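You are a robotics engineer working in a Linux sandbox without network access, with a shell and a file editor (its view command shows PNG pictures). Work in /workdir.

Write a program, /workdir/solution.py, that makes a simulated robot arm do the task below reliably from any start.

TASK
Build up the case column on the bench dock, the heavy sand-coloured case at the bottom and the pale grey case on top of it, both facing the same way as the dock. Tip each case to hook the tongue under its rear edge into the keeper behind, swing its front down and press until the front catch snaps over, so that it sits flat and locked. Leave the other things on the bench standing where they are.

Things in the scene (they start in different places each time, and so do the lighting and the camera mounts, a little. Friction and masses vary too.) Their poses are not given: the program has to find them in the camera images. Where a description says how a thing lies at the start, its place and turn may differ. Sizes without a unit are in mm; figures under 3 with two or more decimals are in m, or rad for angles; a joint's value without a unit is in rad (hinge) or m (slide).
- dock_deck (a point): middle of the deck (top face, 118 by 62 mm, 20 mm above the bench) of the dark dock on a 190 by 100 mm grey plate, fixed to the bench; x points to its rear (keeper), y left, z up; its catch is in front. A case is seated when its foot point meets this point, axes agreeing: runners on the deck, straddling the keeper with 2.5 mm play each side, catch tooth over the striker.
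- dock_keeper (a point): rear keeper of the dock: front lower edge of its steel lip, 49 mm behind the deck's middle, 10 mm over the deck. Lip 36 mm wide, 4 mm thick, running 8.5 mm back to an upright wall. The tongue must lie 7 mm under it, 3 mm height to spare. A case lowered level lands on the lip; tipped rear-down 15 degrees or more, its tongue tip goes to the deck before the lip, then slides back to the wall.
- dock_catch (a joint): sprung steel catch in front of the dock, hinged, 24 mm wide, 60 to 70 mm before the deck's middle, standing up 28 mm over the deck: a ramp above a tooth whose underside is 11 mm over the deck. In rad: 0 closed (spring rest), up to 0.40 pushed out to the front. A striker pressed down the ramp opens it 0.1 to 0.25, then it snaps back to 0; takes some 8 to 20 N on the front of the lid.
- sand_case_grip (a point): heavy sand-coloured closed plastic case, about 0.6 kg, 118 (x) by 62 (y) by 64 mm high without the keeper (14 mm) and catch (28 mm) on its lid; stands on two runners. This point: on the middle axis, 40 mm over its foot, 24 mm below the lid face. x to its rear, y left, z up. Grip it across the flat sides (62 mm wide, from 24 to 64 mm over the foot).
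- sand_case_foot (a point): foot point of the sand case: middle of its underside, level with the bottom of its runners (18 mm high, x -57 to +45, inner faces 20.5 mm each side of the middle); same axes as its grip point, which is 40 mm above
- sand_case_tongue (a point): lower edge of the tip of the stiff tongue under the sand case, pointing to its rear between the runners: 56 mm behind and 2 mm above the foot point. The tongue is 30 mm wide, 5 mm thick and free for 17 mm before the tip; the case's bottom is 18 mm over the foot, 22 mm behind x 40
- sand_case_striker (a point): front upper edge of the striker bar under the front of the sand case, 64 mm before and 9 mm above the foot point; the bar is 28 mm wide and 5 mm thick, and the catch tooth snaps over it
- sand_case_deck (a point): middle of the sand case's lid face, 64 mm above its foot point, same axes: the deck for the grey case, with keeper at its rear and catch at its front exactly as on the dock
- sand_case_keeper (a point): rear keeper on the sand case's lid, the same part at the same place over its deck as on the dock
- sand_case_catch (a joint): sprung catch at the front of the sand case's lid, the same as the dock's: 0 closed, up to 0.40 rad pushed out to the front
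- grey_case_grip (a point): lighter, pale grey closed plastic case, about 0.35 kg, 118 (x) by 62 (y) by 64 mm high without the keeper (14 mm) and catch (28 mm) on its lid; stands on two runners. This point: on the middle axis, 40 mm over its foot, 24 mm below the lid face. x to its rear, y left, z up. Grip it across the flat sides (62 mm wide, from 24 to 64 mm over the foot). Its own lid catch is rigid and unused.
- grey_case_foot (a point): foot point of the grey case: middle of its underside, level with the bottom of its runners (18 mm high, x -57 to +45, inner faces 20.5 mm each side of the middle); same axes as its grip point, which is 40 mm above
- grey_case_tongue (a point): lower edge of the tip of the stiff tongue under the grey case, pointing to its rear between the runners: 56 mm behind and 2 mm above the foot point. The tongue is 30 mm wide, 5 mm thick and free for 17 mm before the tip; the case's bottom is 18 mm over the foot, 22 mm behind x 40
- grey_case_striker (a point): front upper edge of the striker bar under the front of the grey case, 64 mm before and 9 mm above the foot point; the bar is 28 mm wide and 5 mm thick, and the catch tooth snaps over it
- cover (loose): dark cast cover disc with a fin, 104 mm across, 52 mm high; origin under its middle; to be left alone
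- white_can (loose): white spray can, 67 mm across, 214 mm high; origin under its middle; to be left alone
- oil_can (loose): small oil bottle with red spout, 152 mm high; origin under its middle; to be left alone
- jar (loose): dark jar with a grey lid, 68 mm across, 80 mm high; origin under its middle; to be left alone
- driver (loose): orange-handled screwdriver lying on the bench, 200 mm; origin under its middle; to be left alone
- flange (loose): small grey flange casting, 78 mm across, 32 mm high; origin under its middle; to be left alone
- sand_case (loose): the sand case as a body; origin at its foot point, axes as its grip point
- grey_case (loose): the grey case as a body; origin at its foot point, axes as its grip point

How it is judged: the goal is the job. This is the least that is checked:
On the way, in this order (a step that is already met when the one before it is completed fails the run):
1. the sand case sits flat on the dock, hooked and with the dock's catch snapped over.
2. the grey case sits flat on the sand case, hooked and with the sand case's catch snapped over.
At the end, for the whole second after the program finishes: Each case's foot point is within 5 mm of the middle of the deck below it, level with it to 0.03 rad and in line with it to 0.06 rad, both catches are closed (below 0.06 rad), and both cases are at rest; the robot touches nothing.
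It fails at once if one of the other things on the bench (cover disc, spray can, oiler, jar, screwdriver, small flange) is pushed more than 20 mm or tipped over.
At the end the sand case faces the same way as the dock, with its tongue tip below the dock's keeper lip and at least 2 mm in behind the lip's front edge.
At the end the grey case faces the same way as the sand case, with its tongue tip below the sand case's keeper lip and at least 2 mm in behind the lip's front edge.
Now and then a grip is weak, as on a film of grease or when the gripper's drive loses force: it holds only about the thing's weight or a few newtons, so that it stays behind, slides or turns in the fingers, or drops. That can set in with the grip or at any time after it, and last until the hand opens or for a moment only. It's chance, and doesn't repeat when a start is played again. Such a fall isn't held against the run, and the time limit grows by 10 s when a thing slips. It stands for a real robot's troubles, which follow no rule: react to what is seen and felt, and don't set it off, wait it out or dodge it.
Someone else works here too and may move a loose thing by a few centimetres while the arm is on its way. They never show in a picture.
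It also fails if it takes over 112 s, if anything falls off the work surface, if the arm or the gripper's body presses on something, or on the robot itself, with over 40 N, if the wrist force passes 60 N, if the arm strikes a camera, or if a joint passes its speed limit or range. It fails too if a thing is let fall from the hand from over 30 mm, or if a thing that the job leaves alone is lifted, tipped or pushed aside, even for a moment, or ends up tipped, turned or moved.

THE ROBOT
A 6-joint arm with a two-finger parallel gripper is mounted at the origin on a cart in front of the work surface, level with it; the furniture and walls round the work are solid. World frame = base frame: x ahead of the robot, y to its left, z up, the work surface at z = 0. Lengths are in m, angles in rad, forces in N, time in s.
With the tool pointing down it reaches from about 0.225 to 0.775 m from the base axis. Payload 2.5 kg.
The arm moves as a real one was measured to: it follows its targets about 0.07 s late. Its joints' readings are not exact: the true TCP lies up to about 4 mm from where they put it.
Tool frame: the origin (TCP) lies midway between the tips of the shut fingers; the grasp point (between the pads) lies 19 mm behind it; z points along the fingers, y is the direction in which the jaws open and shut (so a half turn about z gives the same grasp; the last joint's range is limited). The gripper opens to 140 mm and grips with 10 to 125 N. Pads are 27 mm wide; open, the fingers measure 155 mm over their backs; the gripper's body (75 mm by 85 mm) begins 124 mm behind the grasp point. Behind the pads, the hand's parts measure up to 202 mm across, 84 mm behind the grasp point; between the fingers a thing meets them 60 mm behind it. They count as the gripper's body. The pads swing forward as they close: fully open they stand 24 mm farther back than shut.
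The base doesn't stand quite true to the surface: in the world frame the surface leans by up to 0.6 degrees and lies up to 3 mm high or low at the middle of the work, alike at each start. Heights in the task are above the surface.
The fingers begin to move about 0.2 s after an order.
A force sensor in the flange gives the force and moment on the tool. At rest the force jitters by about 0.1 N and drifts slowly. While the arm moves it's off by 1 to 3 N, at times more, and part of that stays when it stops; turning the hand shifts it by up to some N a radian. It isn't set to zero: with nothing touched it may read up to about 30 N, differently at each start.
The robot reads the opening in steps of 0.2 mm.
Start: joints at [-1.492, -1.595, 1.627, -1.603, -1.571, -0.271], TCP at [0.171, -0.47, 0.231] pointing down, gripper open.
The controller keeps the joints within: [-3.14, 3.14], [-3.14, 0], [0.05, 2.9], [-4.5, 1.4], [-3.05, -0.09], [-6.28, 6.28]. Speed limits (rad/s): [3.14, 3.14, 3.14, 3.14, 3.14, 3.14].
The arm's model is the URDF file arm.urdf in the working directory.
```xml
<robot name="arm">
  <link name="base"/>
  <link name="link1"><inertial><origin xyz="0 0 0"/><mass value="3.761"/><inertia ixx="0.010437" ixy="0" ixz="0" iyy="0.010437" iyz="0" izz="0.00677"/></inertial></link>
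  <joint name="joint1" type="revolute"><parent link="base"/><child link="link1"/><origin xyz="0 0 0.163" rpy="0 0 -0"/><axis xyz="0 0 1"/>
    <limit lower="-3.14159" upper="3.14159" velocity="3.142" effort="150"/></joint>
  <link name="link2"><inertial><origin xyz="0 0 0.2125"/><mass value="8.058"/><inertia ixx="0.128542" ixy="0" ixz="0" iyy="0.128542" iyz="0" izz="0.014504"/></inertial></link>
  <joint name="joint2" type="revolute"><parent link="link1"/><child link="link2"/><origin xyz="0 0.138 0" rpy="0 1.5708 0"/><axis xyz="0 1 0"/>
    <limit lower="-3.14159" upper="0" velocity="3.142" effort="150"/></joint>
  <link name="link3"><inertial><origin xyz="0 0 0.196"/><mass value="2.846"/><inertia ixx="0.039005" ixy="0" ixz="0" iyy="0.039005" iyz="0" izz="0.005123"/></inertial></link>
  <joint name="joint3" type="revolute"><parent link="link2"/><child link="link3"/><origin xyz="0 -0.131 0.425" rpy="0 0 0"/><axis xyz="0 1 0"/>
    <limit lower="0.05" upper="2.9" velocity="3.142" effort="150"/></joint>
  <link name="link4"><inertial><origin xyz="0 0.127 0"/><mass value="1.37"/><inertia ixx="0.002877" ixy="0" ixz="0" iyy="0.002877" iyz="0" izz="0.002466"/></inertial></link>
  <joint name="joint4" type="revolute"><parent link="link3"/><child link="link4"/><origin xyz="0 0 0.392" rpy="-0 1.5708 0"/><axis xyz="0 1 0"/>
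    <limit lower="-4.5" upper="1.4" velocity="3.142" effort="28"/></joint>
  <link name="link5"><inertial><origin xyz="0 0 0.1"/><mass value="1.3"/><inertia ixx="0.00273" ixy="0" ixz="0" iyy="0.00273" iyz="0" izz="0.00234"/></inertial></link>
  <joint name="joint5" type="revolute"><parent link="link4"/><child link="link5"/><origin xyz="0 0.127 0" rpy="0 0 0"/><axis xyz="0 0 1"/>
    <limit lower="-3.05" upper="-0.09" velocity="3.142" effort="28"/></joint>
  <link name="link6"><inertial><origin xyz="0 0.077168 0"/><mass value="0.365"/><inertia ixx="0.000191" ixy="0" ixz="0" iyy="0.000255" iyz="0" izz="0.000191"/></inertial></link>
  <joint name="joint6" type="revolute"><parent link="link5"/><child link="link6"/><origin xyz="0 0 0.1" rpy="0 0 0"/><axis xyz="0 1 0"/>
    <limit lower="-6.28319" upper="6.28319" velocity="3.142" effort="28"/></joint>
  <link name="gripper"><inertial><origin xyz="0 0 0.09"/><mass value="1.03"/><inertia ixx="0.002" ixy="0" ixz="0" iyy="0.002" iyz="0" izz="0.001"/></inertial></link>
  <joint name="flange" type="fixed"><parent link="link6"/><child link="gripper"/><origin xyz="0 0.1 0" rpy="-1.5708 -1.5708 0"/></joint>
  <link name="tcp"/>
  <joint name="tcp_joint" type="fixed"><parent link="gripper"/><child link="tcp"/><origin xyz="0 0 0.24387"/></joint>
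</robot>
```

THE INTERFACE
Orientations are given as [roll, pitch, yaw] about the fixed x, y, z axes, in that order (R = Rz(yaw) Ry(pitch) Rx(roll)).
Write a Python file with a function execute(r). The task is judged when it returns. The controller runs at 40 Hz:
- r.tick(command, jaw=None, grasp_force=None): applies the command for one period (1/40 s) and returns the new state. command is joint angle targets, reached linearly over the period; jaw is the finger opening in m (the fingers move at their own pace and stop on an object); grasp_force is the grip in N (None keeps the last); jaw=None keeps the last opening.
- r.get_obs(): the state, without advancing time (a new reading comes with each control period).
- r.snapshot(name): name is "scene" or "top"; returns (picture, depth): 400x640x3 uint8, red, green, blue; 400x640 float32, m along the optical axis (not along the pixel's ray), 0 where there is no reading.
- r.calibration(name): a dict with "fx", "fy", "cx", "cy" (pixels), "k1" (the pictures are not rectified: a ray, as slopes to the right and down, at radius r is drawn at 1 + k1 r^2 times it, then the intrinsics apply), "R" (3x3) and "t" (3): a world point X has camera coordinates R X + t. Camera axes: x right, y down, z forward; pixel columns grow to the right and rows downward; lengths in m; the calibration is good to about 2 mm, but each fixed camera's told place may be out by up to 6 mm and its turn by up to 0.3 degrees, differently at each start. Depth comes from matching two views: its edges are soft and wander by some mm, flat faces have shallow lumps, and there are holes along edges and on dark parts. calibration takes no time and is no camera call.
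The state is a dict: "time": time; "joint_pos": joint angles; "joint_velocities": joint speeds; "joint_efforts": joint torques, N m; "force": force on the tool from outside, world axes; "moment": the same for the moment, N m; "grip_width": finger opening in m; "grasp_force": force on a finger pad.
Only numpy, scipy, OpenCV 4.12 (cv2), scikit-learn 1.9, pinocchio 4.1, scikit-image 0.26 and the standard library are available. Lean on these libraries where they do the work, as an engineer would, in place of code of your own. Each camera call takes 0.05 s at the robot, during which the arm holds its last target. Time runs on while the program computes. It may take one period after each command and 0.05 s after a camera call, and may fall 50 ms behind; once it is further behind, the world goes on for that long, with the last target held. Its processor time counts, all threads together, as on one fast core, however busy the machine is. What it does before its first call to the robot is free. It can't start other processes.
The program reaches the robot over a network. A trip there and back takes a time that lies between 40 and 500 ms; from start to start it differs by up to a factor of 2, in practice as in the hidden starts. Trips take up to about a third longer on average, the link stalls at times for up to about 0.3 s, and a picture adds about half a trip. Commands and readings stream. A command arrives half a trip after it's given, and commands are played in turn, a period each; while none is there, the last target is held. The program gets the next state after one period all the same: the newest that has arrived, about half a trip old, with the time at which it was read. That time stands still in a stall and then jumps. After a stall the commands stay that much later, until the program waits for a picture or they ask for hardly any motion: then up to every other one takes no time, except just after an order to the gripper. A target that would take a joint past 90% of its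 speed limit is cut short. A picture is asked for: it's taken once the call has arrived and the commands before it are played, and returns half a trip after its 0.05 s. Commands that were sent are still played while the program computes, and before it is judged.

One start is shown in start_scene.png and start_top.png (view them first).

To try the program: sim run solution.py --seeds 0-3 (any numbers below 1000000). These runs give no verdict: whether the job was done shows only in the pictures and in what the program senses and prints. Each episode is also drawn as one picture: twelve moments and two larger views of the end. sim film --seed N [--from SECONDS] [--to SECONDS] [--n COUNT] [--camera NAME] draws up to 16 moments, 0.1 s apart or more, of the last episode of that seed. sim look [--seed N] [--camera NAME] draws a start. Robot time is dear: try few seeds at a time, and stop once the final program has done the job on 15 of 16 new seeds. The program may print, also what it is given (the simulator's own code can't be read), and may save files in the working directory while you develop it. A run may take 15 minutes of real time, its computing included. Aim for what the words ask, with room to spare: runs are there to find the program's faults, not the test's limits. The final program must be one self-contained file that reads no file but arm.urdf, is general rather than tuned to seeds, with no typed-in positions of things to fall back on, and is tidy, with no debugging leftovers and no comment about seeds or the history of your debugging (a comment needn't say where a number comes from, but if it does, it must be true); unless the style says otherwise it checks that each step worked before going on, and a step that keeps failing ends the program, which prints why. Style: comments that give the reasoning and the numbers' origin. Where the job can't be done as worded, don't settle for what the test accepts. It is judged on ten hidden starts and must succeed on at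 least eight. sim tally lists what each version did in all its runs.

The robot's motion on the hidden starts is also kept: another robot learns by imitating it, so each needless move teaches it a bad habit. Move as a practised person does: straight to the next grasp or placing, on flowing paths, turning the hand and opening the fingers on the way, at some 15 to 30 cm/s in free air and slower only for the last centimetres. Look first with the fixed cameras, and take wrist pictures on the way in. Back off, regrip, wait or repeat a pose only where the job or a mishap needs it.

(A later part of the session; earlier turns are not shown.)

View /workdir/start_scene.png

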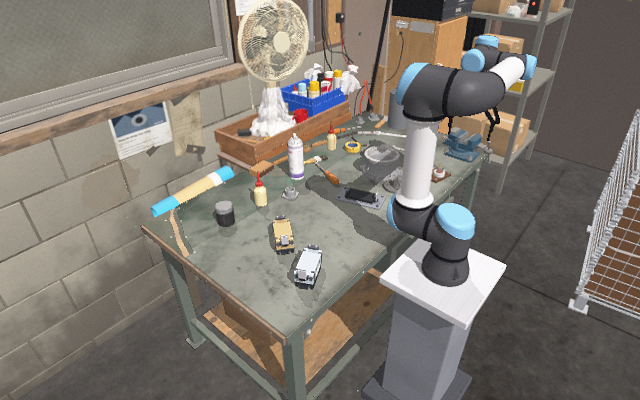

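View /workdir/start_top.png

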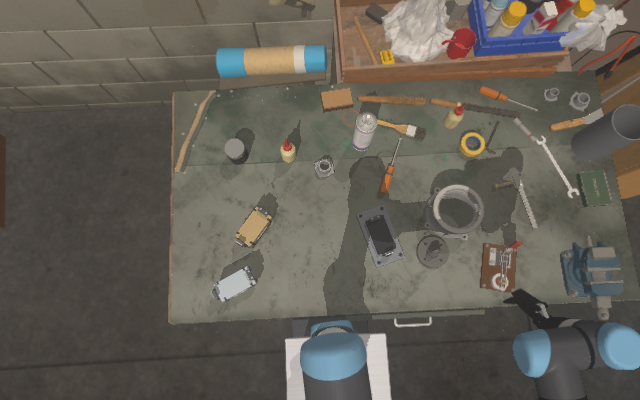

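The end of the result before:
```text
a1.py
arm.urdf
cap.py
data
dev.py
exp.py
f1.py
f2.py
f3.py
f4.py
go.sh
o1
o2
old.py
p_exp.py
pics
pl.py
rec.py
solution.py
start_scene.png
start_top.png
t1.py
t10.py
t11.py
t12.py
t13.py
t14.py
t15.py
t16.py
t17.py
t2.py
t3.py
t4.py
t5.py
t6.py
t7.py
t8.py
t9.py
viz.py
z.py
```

View /workdir/pics/m.png

```bash
cd /workdir && sed -n 333,640p solution.py
```

```bash
cd /workdir && sed -n 640,912p solution.py
```

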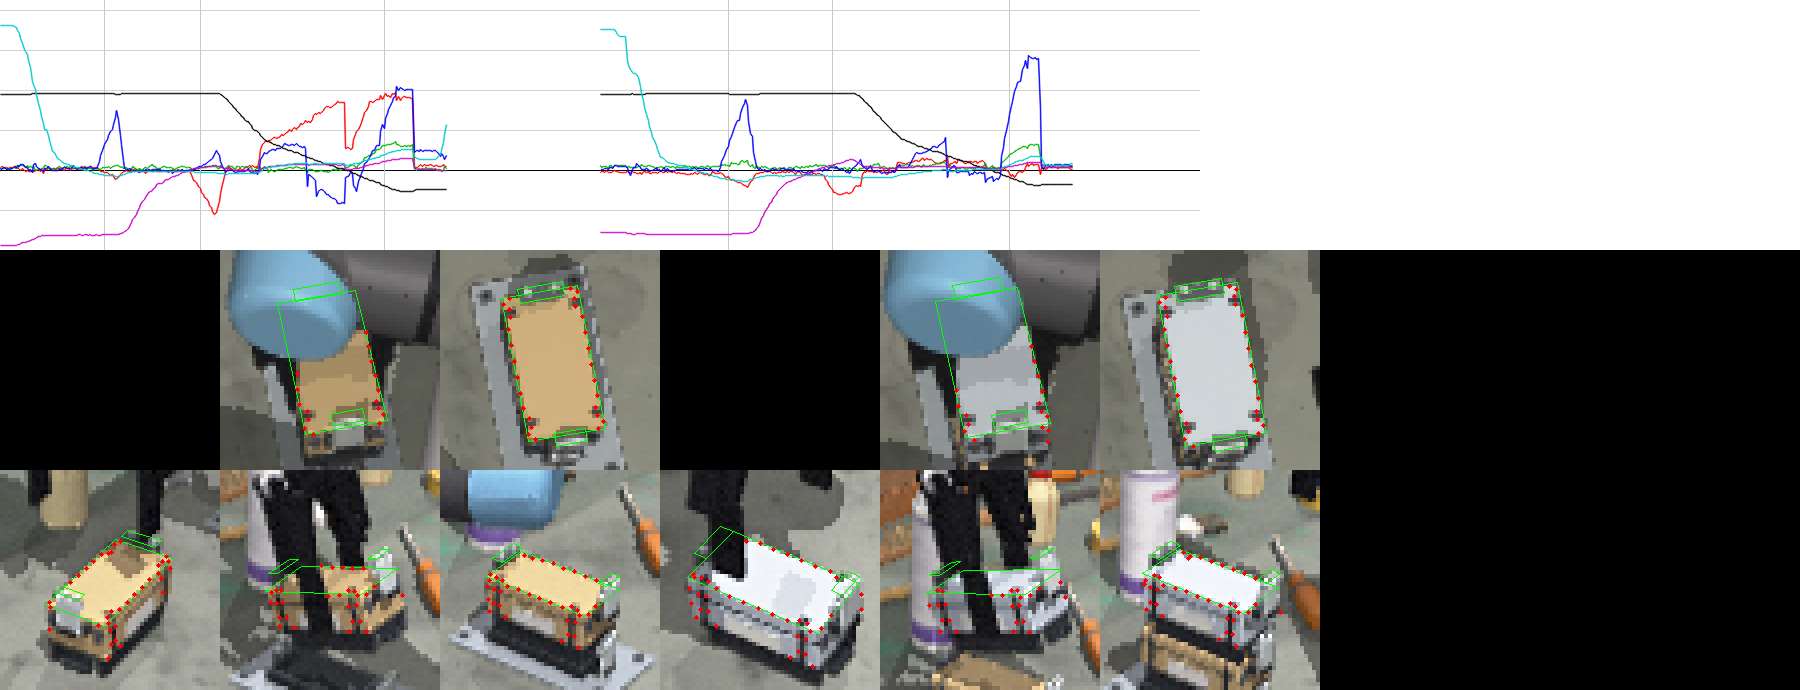

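```text


def fit(name, views, guess, sigma):
    """Refine a deck pose, given a guess and its uncertainty (shift and turn in its own axes).

    Depth, whose lumps are some 2 mm high, draws the model in; edges in the colour pictures, good
    to a fraction of a pixel, then fix it. Returns the pose and the number of edge pieces that
    agree with it in each view."""
    body, sigma = boxes_of(name)[:1], np.asarray(sigma)

    def at(x):
        return guess @ pose_from(x * sigma)

    def depth_errors(x):
        # A lump spans some 30 readings, so together they count as about one.
        distance = surface_distance(body, apply(inv(at(x)), cloud))
        return np.r_[x, 0.5 * np.tanh(distance / (5 * MM))]

    def edge_places(x):
        T = at(x)
        return np.concatenate([(v.camera.project(apply(T, e[0])) * e[1]).sum(1) for v, e in zip(views, edges)])

    def solve(errors, x):
        return least_squares(errors, x, lambda x: approx_fprime(x, errors, 1e-3),
                             method="lm", xtol=3e-3, max_nfev=12)

    x = np.zeros(6)
    for margin in (0.02, 0.01):
        cloud = np.vstack([surface_points(v, name, at(x), margin) for v in views])
        rough = solve(depth_errors, x)
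        x = rough.x

    for reach in (3.0, 1.5):
        edges = [find_edges(v, name, at(x), reach) for v in views]
        seen, strength = (np.vstack([e[i] for e in edges]) for i in (2, 3))
        if len(seen) < 3:
            return at(x), np.zeros(len(views), int)
        if reach == 3.0:
            # Seams and shadows run alongside the true edges: of all the poses that depth allows,
            # start from the one that explains the most steps.
            spread = np.linalg.cholesky(inv(np.eye(6) + (rough.jac.T @ rough.jac - np.eye(6)) / 6))
            trials = SCATTER @ spread.T
            places = edge_places(x) + trials @ approx_fprime(x, edge_places, 1e-3).T
            support = (strength / (1 + ((places[..., None] - seen) / 0.5) ** 2)).max(2).sum(1)
            x = x + trials[np.argmax(support - 0.2 * (SCATTER ** 2).sum(1))]
        for _ in range(2):
            support = strength / (1 + ((edge_places(x)[:, None] - seen) / 0.7) ** 2) ** 2
            target, weight = seen[np.arange(len(seen)), support.argmax(1)], np.sqrt(support.max(1)) / 0.35
            x = solve(lambda x: np.r_[depth_errors(x), weight * (edge_places(x) - target)], x).x
    agrees = np.abs(edge_places(x) - target) < 0.6
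    source = np.repeat(np.arange(len(views)), [len(e[0]) for e in edges])
    return at(x), np.bincount(source[agrees], minlength=len(views))


def lengthwise(deck, step):
    """The pose and one a step to either end: a fit is least sure, and errs most, along the deck."""
    return [deck @ pose((x, 0, 0)) for x in (0, -step, step)]


def best_fit(name, views, guesses, sigma, head_start=0):
    """Fit from several guesses and keep the pose with the most edges in its favour, less the
    pixels at which a camera sees right through it. Returns it with its number of edges."""
    results = []
    for guess in guesses:
        deck, agree = fit(name, views, guess, sigma)
        through = 0
        for view in views:
            window = view.window(deck, 0)
            through += (view.depth[window] > view.render(boxes_of(name)[:1], deck, window)[0] + 0.012).sum()
        # An edge piece is worth about 8 pixels.
        results.append((agree.sum() - through / 8 + (0 if results else head_start), deck, agree.sum()))
    return max(results, key=lambda result: result[0])[1:]


def rear_evidence(name, view, deck):
    """Positive if keeper and catch are seen where this pose has them, negative if swapped.

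    The pixels vote at which the two ways round differ: by their depth, and by whether they show
    bare deck. Colour counts for less, as a long shadow can pass for steel."""
    window = view.window(deck, 0)
    colour, depth = view.colour[window], view.depth[window]
    models = [view.render(boxes_of(name), T, window) for T in (deck, deck @ HALF_TURN)]
    this, other = (np.minimum(model[0], 9) for model in models)
    nearer, gap = np.minimum(this, other), np.abs(this - other)
    in_sight = depth > nearer - 0.03
    filled = (depth < nearer + np.minimum(gap, 0.05) / 2) - 0.5
    total = (filled * np.sign(other - this))[in_sight & (gap > 0.015)].sum()

    this, other = (np.isfinite(hit) & (box == 0) & (axis == 2) & in_sight for hit, box, axis in models)
    if (this & other).sum() > 30:
        bare = np.median(colour[this & other], axis=0)
        unlike = (np.linalg.norm(colour - bare, axis=2) > 0.2 * np.linalg.norm(bare)) - 0.5
        total += 0.4 * (unlike[other & ~this].sum() - unlike[this & ~other].sum())
    return total


def lid_share(name, views, deck):
    """Of the lid's pixels that nothing hides, the share with the right colour and depth."""
    good = total = 0
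    for view in views:
        window = view.window(deck, 0)
        expected, box, axis = view.render(CASE_BOXES, deck, window)
        behind = view.depth[window] - expected
        lid = (box == 0) & (axis == 2) & (behind > -0.015)
        good += (lid & (behind < 0.015) & has_colour(name, view.colour[window])).sum()
        total += lid.sum()
    return good / max(total, 1)


# Uncertainties for `fit`: of a thing standing on the bench, and of one that may lie askew.
RESTING = np.array([0.01, 0.01, 1e-4, 1e-4, 1e-4, 0.1])
FREE = np.array([0.01, 0.01, 0.01, 0.1, 0.1, 0.1])


def fit_held(name, views, expected):
    """Pose of a held case and its number of edges. The pads fix its roll and yaw; lengthwise, the
    errors at picking up and over the deck add up to 20 mm, which takes three starts."""
    deck, agree = best_fit(name, views, lengthwise(expected, 14 * MM), (8 * MM, 8 * MM, 5 * MM, 0.004, 0.08, 0.004))
    change = difference(expected, deck)
    if abs(change[4]) < 0.045:
        # A turn within the pictures' noise: the angle at which it was picked up is more exact.
        deck = fit(name, views, expected @ pose(change[:3]), (3 * MM, 3 * MM, 3 * MM, 0.004, 0.005, 0.004))[0]
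    return deck, agree


def laid_flat(deck, bench, height):
    """The pose put level at the given height over the bench."""
    T = inv(bench) @ deck
    return bench @ pose((T[0, 3], T[1, 3], height), (0, 0, yaw_of(T)))


def standing_things(view, bench):
    """Points, 10 mm apart, that fill the space under all that stands on the bench."""
    p = view.points(bench).reshape(-1, 3)
    world = apply(bench, p)
    p = p[(p[:, 2] > 0.012) & (p[:, 2] < 0.3) & (world[:, 0] > 0.28) & (world[:, 0] < 0.9)]
    cells, index = np.unique(np.round(p[:, :2] / 0.01) @ (1, 1j), return_inverse=True)
    tops = np.zeros(len(cells))
    np.maximum.at(tops, index, p[:, 2])
    # Depth smears away thin tips such as the oiler's spout, so tall things count as taller.
    tops[tops > 0.1] += 0.04
    z = tops[:, None] - np.arange(0, 0.34, 0.02)
    column = np.nonzero(z > 0.01)[0]
    return apply(bench, np.c_[cells.real[column] * 0.01, cells.imag[column] * 0.01, z[z > 0.01]])


def box_points(boxes):
    """Points at most 13 mm apart that fill the boxes."""
    grids = [np.meshgrid(*[np.linspace(a, b, int((b - a) / 0.013) + 2) for a, b in box.T]) for box in boxes]
    return np.vstack([np.reshape(grid, (3, -1)).T for grid in grids])


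CASE_POINTS = box_points(CASE_BOXES)


# ---------------------------------------------------------------- paths

PERIOD = 1 / 40
CRUISE, ACCELERATION = 0.28, 0.6                # m/s and m/s^2 in free air
TURN_LENGTH = 0.19                              # m that a radian of turn counts as: 1.5 rad/s at cruise
DOWN = pose(rpy=(np.pi, 0, 0))


def coordinates(tool):
    """x, y, z, roll, pitch, yaw, with roll and pitch 0 when the tool points straight down."""
    return np.r_[tool[:3, 3], pin.rpy.matrixToRpy((tool @ DOWN)[:3, :3])]


def tool_at(c):
    return pose(c[:3], c[3:]) @ DOWN


def raised(T, height):
    return pose((0, 0, height)) @ T


def blend(waypoints, overlap, speed=CRUISE):
    """Coordinates for each period along straight legs. Each leg begins before the last has ended,
    by the share `overlap` of the shorter one, which rounds the corners and leaves no stops."""
    legs, end, last = [], 0, 0
    for leg in np.diff(waypoints, axis=0):
        length = max(np.linalg.norm(leg[:3]), TURN_LENGTH * np.linalg.norm(leg[3:]))
        if length < 1e-4:
            continue
        ramp = max(0.25, min(speed / ACCELERATION, np.sqrt(length / ACCELERATION)))
        duration = max(ramp, length / speed) + ramp
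        count = int(duration / PERIOD) + 2
        t = (np.arange(count) + 0.5) / count * duration
        rate = 1 - np.cos(np.pi * np.minimum(np.minimum(t, duration - t) / ramp, 1))
        begin = end - int(overlap * min(count, last))
        legs.append((begin, np.outer(rate / rate.sum(), leg)))
        end, last = begin + count, count
    steps = np.zeros((end + 1, 6))
    for begin, leg in legs:
        steps[begin + 1:begin + 1 + len(leg)] += leg
    return waypoints[0] + steps.cumsum(0)


def hand_boxes(opening):
    """Fingers, their links and the gripper's body in the tool frame, a little over size."""
    inner = opening / 2 / MM
    return MM * np.array([[(-14, inner, -70), (14, inner + 9, -3)],
                          [(-14, -inner - 9, -70), (14, -inner, -3)],
                          [(-20, -inner - 42, -143), (20, inner + 42, -79)],
                          [(-43, -43, -260), (43, 43, -143)]])


def clearance(tool, obstacles, opening, held=None):
    """Distance of the hand, and of the case held in it at pose `held`, from the obstacle points."""
    p = apply(inv(tool), obstacles)
    p = p[(np.abs(p[:, :2]).max(1) < 0.13) & (p[:, 2] < 0.07)]
    distance = surface_distance(hand_boxes(opening), p).min(initial=0.05)
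    if held is not None:
        distance = surface_distance(CASE_BOXES, apply(inv(held), p)).min(initial=distance)
    return distance


# ---------------------------------------------------------------- the arm

class Arm:
    def __init__(self, robot):
        self.robot = robot
        self.model = pin.buildModelFromUrdf("arm.urdf")
        self.data, self.tcp = self.model.createData(), self.model.getFrameId("tcp")
        self.state = robot.get_obs()
        self.joints = np.array(self.state["joint_pos"])
        self.target = self.forward(self.joints)
        self.opening = self.state["grip_width"]
        self.order = {}
        self.forces = [self.state["force"]]

    def forward(self, joints):
        pin.forwardKinematics(self.model, self.data, joints)
        return pin.updateFramePlacement(self.model, self.data, self.tcp).homogeneous

    def measured(self):
        return self.forward(np.array(self.state["joint_pos"]))

    def force(self):
        return np.mean(self.forces[-2:], axis=0)

    def set_jaw(self, opening, force=None):
        """Goes out with the next command."""
        self.order = {"jaw": opening, "grasp_force": force}

    def send(self, tool):
        """Command this tool pose, by Newton steps from the last joint targets."""
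        joints = self.joints
        for _ in range(10):
            error = difference(self.forward(joints), tool)
            if np.abs(error).max() < 1e-6:
                break
            joints = joints + np.linalg.solve(pin.computeFrameJacobian(self.model, self.data, joints, self.tcp), error)
        if np.abs(error).max() > 1e-4:
            raise Failure("the path leaves the arm's reach")
        # A step that would take a joint past 2.5 rad/s, 80 % of its limit, gets more periods.
        periods = int(np.abs(joints - self.joints).max() / (2.5 * PERIOD)) + 1
        for command in np.linspace(self.joints, joints, periods + 1)[1:]:
            self.state = self.robot.tick(command, **self.order)
            self.order = {}
            self.forces.append(self.state["force"])
        self.joints, self.target = joints, tool

    def wait(self, done, limit):
        """Hold still until `done()`; False if that takes over `limit` seconds."""
        for _ in range(int(limit / PERIOD)):
            if done():
                return True
            self.send(self.target)
        return False

    def settle(self):
        """Hold still until the readings, which come late, have caught up with the last move."""
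        self.wait(lambda: np.abs(self.state["joint_velocities"]).max() < 0.01
                  and np.linalg.norm((self.measured() - self.target)[:3, 3]) < 1.5 * MM, 1.2)

    def follow(self, path, check=None):
        """Run along the path. If `check` raises a mishap, brake along it and pass the mishap on."""
        for i, c in enumerate(path[1:], 1):
            self.send(tool_at(c))
            try:
                if check:
                    check()
            except Mishap:
                for k in i + np.linspace(0.9, 0.1, 9).cumsum():
                    self.send(tool_at([np.interp(k, np.arange(len(path)), axis) for axis in path.T]))
                raise

    def move(self, *tools, overlap=0.6, speed=CRUISE, check=None):
        """Short move through the given poses."""
        waypoints = np.array([coordinates(T) for T in (self.target, *tools)])
        waypoints[:, 5] = np.unwrap(waypoints[:, 5])
        self.follow(blend(waypoints, overlap, speed), check)

    def turn_to(self, tool):
        """The turn about the vertical to reach this pose, and the last joint's angle after it: the
        way round that turns hand and wrist least while keeping that joint in its range."""
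        here, there = self.target[:2, 3], tool[:2, 3]
        swing = np.arctan2(there[1], there[0]) - np.arctan2(here[1], here[0])
        turns = wrap(yaw_of(tool) - yaw_of(self.target)) + 2 * np.pi * np.arange(-1, 2)
        wrist = self.joints[5] + swing - turns
        best = np.argmin(np.abs(turns) + np.abs(swing - turns) + 100 * (np.abs(wrist) > 5.9))
        return turns[best], wrist[best]

    def route(self, tool, obstacles, held=None, rise=0.0):
        """The lowest, roundest path to `tool` that keeps 25 mm from the obstacles (less near ends
        that are themselves closer), rising at least `rise` first."""
        start, goal = coordinates(self.target), coordinates(tool)
```

```text
        start, goal = coordinates(self.target), coordinates(tool)
        goal[5] = start[5] + self.turn_to(tool)[0]
        opening = self.opening if held is None else 2 * HALF_WIDTH
        ends = [0.8 * clearance(T, obstacles, opening, held) for T in (self.target, tool)]
        for extra in np.arange(0, 0.26, 0.02):
            level = min(start[2] + rise, goal[2]) + extra
            up, over = start.copy(), goal.copy()
            up[2], over[2] = max(start[2] + rise, level), max(goal[2], level)
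            for overlap in (0.85, 0.5):
                path = keep_off_base(blend(np.array([start, up, over, goal]), overlap))
                samples = path[::4]
                allowed = [end + 0.25 * np.linalg.norm(samples[:, :2] - c[:2], axis=1)
                           for end, c in zip(ends, (start, goal))]
                allowed = np.minimum(np.minimum(*allowed), 0.025) - 0.002
                if all(clearance(tool_at(c), obstacles, opening, held) > a for c, a in zip(samples, allowed)):
                    return path
        raise Failure("there is no clear path")


def keep_off_base(path):
    """Bow a path outwards where it would pass within 0.36 m of the base, close to the arm itself."""
    chord = path[-1, :2] - path[0, :2]
    if np.linalg.norm(chord) < 0.2:
        return path
    reach = np.linalg.norm(path[:, :2], axis=1)
    bow = max(0, min(0.36, reach[0], reach[-1]) - reach.min())
    share = (path[:, :2] - path[0, :2]) @ chord / (chord @ chord)
    path[:, :2] *= (1 + 4 * bow * share * (1 - share) / reach)[:, None]
    return path


# ---------------------------------------------------------------- hooking a case on

TIP = MM * np.array([56, 0, 2 - 64])            # the tongue's tip in the case's deck frame
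TILT = np.radians(19)                           # 15 degrees are needed; the rest is margin
# Before the slide the tip is 9 mm ahead of the lip. The look is taken high enough for a case that
# has sagged in the fingers to clear the keeper.
ENTRY_X, LOOK_Z = 40 * MM, 40 * MM
WALL_X = 56 * MM                                # 57.5 mm, less the lean of the 5 mm thick tip
HEEL_X = 45 * MM                                # the runners' rear corner, on which a case swings down
FIRM, LIGHT = 80, 20                            # N; a light grip carries a case, but lets it yield


def tipped(x, z, tilt):
    """Pose over its deck of a case tipped rear-down, with the tongue's tip at x and its lowest
    point at z. Below 10 degrees that is the runners' rear corner, 11 mm before and 2 mm under it."""
    lift = max(0, 2 * MM * np.cos(tilt) - 11 * MM * np.sin(tilt))
    return pose((x, 0, z + lift), (0, tilt, 0)) @ pose(-TIP)


class Hooking:
    """The moves by feel. They work in the deck's upright middle plane, in three coordinates: the
    x and z of `tipped`, and the tilt as the length of the arc that the hand comes down."""
    X, Z, ARC = range(3)

    def __init__(self, arm, deck, held, x, z, tilt):
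        self.arm, self.deck, self.held = arm, deck, held
        self.radius = HEEL_X - apply(inv(held), (0, 0, -19 * MM))[0]
        self.zero = np.mean(arm.forces[-4:], axis=0)
        self.spot = np.array([x, z, tilt * self.radius])
        # The load makes the joints sag a little behind their targets.
        self.sag = self.spot_of(arm.measured()) - self.spot_of(arm.target)
        # What the look revealed is taken out on the way down.
        self.error = difference(self.tool(self.spot), arm.target)
        self.ticks = 0
        self.floor, self.wall = 0, x            # z at the deck and x at the keeper's wall, once felt

    def tool(self, spot):
        return self.deck @ tipped(spot[0], spot[1], spot[2] / self.radius) @ inv(self.held)

    def spot_of(self, tool):
        case = inv(self.deck) @ tool @ self.held
        tip, tilt = apply(case, TIP), np.arctan2(case[0, 2], case[2, 2])
        return np.array([tip[0], tip[2] - apply(tipped(0, 0, tilt), TIP)[2], tilt * self.radius])

    def reached(self):
        return self.spot_of(self.arm.measured()) - self.sag

    def force(self):
        return (self.arm.force() - self.zero) @ self.deck[:3, :3]

    def resisted(self, axis, sign):
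        """True once a push of 3.5 N has come on; a slow drift of the sensor does not count."""
        sudden = (self.arm.force() - np.median(self.arm.forces[-20:-5], axis=0)) @ self.deck[:3, axis]
        return sign * self.force()[axis] > 3.5 and sign * sudden > 2

    def feel(self, axis, goal, free, fast, slow, lead, felt):
        """Advance along one coordinate until `felt()`, easing the others to `goal`. Returns the
        coordinate at which it was felt, or None if the goal was reached first.

        Up to `free` no contact is expected. Beyond it the command never runs more than `lead`
        ahead of the last reading, which bounds the force however late the link is: pressing down
        measured about 11 N/mm, pushing back 5 N/mm."""
        sign, speed, idle = np.sign(goal[axis] - self.spot[axis]), 0, 0
        while not felt():
            here = sign * self.spot[axis]
            room = max(sign * self.reached()[axis], sign * free) + lead - here
            room = min(room, sign * goal[axis] - here)
            braking = np.sqrt(slow ** 2 + 5 * fast * max(0, sign * free - here))
            wanted = min(fast, braking, max(0, room) / 0.06)
            speed = min(wanted, speed + 5 * fast * PERIOD)
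            idle = idle + 1 if speed < 0.5 * MM else 0
            # Longer than the slowest round trip with a stall: no reading is still on its way.
            if idle > 1.2 / PERIOD:
                return None
            step = np.clip(0.3 * (goal - self.spot), -0.4 * MM, 0.4 * MM)
            step[axis] = sign * speed * PERIOD
            self.spot += step
            self.ticks += 1
            left = (1 + np.cos(np.pi * min(1, self.ticks * PERIOD / 0.5))) / 2
            self.arm.send(self.tool(self.spot) @ pose_from(left * self.error))
        return self.reached()[axis]

    def touch_down(self, doubt):
        """Come down until contact, which is expected within `doubt` of z = 0."""
        goal = self.spot * (1, 0, 1) - (0, doubt + 3.5 * MM, 0)
        z = self.feel(self.Z, goal, doubt, 0.08, 5 * MM, 2.2 * MM, lambda: self.resisted(2, 1))
        if z is None:
            raise Mishap("nothing was felt where it should have touched down")
        if z > doubt + 2.5 * MM:
            raise Mishap("something was in the way")
        self.floor = z + 0.2 * MM

    def slide_in(self):
        """Skim back under the lip until the wall is felt."""
        goal = np.array([WALL_X + 5 * MM, self.floor + 0.6 * MM, self.spot[self.ARC]])
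        x = self.feel(self.X, goal, WALL_X - 3 * MM, 0.03, 7 * MM, 2.8 * MM,
                      lambda: self.reached()[self.X] > ENTRY_X + 3 * MM and self.resisted(0, -1))
        if x is not None and x < WALL_X - 3.5 * MM:
            raise Mishap("the tongue stopped short of the keeper's wall")
        # A wall that is not felt means that the case gave way in the fingers, already hooked.
        self.wall = WALL_X if x is None else x - 0.6 * MM

    def swing_down(self):
        """Swing the front down and press it home; True if it was felt to get there.

        The catch's ramp resists most at about 5 degrees and then lets the striker by. The tooth
        snaps over at about 1 degree, so a new, firm rise of force near level is the deck itself."""
        least, home = np.inf, False

        def stopped():
            nonlocal least, home
            press, tilt = self.force()[2], self.reached()[self.ARC] / self.radius
            if tilt < np.radians(3.5):
                least = min(least, press)
            home = tilt < np.radians(2) and press > max(least + 7, 9)
            return home or (press > 30 and tilt < TILT - 0.03)

        goal = np.array([self.wall, self.floor + 0.2 * MM, np.radians(-5) * self.radius])
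        self.feel(self.ARC, goal, np.radians(7) * self.radius, 14 * MM, 4.5 * MM, 2.0 * MM, stopped)
        return home

    def stand(self):
        """Come straight down, slowly for the last 30 mm, until more than the weight is borne."""
        goal = self.spot * (1, 0, 1) - (0, 6 * MM, 0)
        self.feel(self.Z, goal, 0.03, 0.08, 10 * MM, 2.8 * MM, lambda: self.force()[2] > 9)


# ---------------------------------------------------------------- the job

# The TCP is 19 mm beyond the grasp point, which goes to the grip point 24 mm under the lid.
GRASP = pose((0, 0, -43 * MM)) @ DOWN
HOVER = 0.09                                    # over the grasp: the fingertips clear the lid's catch
OPEN = 0.09                                     # to let go: 14 mm clear of each wall
BELOW = {"sand": "dock", "grey": "sand"}
TRIES = 5
WELL_SEEN = 16                                  # edge pieces; a clear view gives about 30


class Job:
    def __init__(self, robot):
        self.robot = robot
        self.cameras = {name: Camera(robot.calibration(name)) for name in ("top", "scene")}
        self.arm = Arm(robot)
        self.decks = {}                         # where the dock's deck and the lids are believed to be
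        self.seen = {}
        self.held = None                        # pose of the held case in the tool frame

    # ------------------------------------------------------------ seeing

    def look(self, *names):
        """Pictures from the fixed cameras; those already taken from this arm pose are used again."""
        names = names or tuple(self.cameras)
        for name in names:
            if name not in self.seen or np.abs(self.seen[name][0] - self.arm.target).max() > 1e-4:
                self.seen[name] = self.arm.target, View(self.cameras[name], *self.robot.snapshot(name))
        return [self.seen[name][1] for name in names]

    def survey(self):
        """Find dock and cases, and bring the two cameras into agreement, each giving way by half:
        in height and tilt by the bench top, along the bench by the three things."""
        views = self.look()
        planes = [bench_plane(view) for view in views]
        self.bench = planes[0] @ pose_from(difference(*planes) / 2)
        for view, plane in zip(views, planes):
            view.camera.pose = self.bench @ inv(plane) @ view.camera.pose
        pairs = []
        for name, height in (("sand", CASE_HEIGHT), ("grey", CASE_HEIGHT), ("dock", DOCK_HEIGHT)):
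            score, deck = search(name, views[:1], self.bench, [height], self.bench[:3, 3], 0.55)
            if score < 0.45:
                raise Failure(f"the {name} {'' if name == 'dock' else 'case '}is not to be seen")
            # Until they are aligned, each camera has a pose of its own for the thing. The low dock
            # is hard to fit from the side, so there the cases' offset between the two guides it.
            deck = best_fit(name, views[:1], lengthwise(deck, 8 * MM), RESTING)[0]
            if name == "dock":
                offset = np.average([b - a for a, b, _ in pairs], axis=0, weights=[n + 1 for _, _, n in pairs])
                other, agree = best_fit(name, views[1:], [pose(offset) @ deck], 0.2 * RESTING)
            else:
                other, agree = best_fit(name, views[1:], lengthwise(deck, 12 * MM), RESTING)
            # The view from above tells front from rear far more surely than that from the side.
            if rear_evidence(name, views[0], deck) + 0.3 * rear_evidence(name, views[1], other) < 0:
                deck = fit(name, views[:1], deck @ HALF_TURN, RESTING)[0]
                other, agree = best_fit(name, views[1:], [other @ HALF_TURN], 0.2 * RESTING)
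            self.decks[name] = deck
            pairs.append((deck[:3, 3], other[:3, 3], agree))

        top, scene, agree = map(np.array, zip(*pairs))
        weight = np.minimum(agree / 25, 1)[:, None] ** 2

        def mismatch(x):
            moved = apply(self.bench @ pose((x[0], x[1], 0), (0, 0, x[2])) @ inv(self.bench), scene)
            return np.r_[(weight * (moved - top) / MM).ravel(), x / (0.01, 0.01, 0.005)]

        x = least_squares(mismatch, np.zeros(3), loss="soft_l1", x_scale=MM).x
        half = self.bench @ pose((x[0] / 2, x[1] / 2, 0), (0, 0, x[2] / 2)) @ inv(self.bench)
        views[0].camera.pose = inv(half) @ views[0].camera.pose
        views[1].camera.pose = half @ views[1].camera.pose
        self.decks = {name: inv(half) @ deck for name, deck in self.decks.items()}

        self.things = standing_things(views[0], self.bench)
        for name in BELOW:
            local = apply(inv(self.decks[name]), self.things)
            self.things = self.things[(np.abs(local[:, :2]) > (0.095, 0.055)).any(1)]

    def obstacles(self, but=None):
        return np.vstack([self.things] + [apply(self.decks[n], CASE_POINTS) for n in BELOW if n != but])

    def on_bench(self, deck):
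        return abs((inv(self.bench) @ deck)[2, 3] - CASE_HEIGHT) < 5 * MM

    def candidates(self, name, views, heights, radius):
        """Rough poses of the case, searched for round where it was believed to be and facing
        about the same way."""
        believed = self.decks[name]
        deck = search(name, views, self.bench, heights, believed[:3, 3], radius)[1]
        if abs(wrap(yaw_of(deck) - yaw_of(believed))) > np.pi / 2:
            deck = deck @ HALF_TURN
        return lengthwise(deck, 12 * MM)

    def locate(self, name, radius):
        """Pose of a case that may stand or lean on anything up to the column's height, facing
        either way, and whether it was seen well enough to be sure of it."""
        views = self.look()
        heights = np.arange(CASE_HEIGHT, 0.17, 0.013)
        deck, _ = best_fit(name, views, self.candidates(name, views, heights, radius), FREE)
        evidence = sum(rear_evidence(name, view, deck) for view in views)
        if evidence < 0:
            deck = deck @ HALF_TURN
        if self.on_bench(deck):
            deck, agree = fit(name, views, laid_flat(deck, self.bench, CASE_HEIGHT), RESTING)
        else:
            deck, agree = fit(name, views, deck, FREE)
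        # The share is about 0.9 for an upright case and 0.5 or less for one on its side.
        upright = lid_share(name, views, deck) > 0.72
        return deck, upright and agree.sum() >= WELL_SEEN and abs(evidence) > 10

    def find_again(self, name):
        """Find a case that may have come to rest anywhere, moving the arm aside if it hides it."""
        deck, sure = self.locate(name, 0.26)
        if not sure:
            aside = coordinates(self.arm.target)
            side = np.arctan2(*self.decks[name][1::-1, 3]) - 0.7
            aside[:5] = 0.42 * np.cos(side), 0.42 * np.sin(side), 0.26, 0, 0
```

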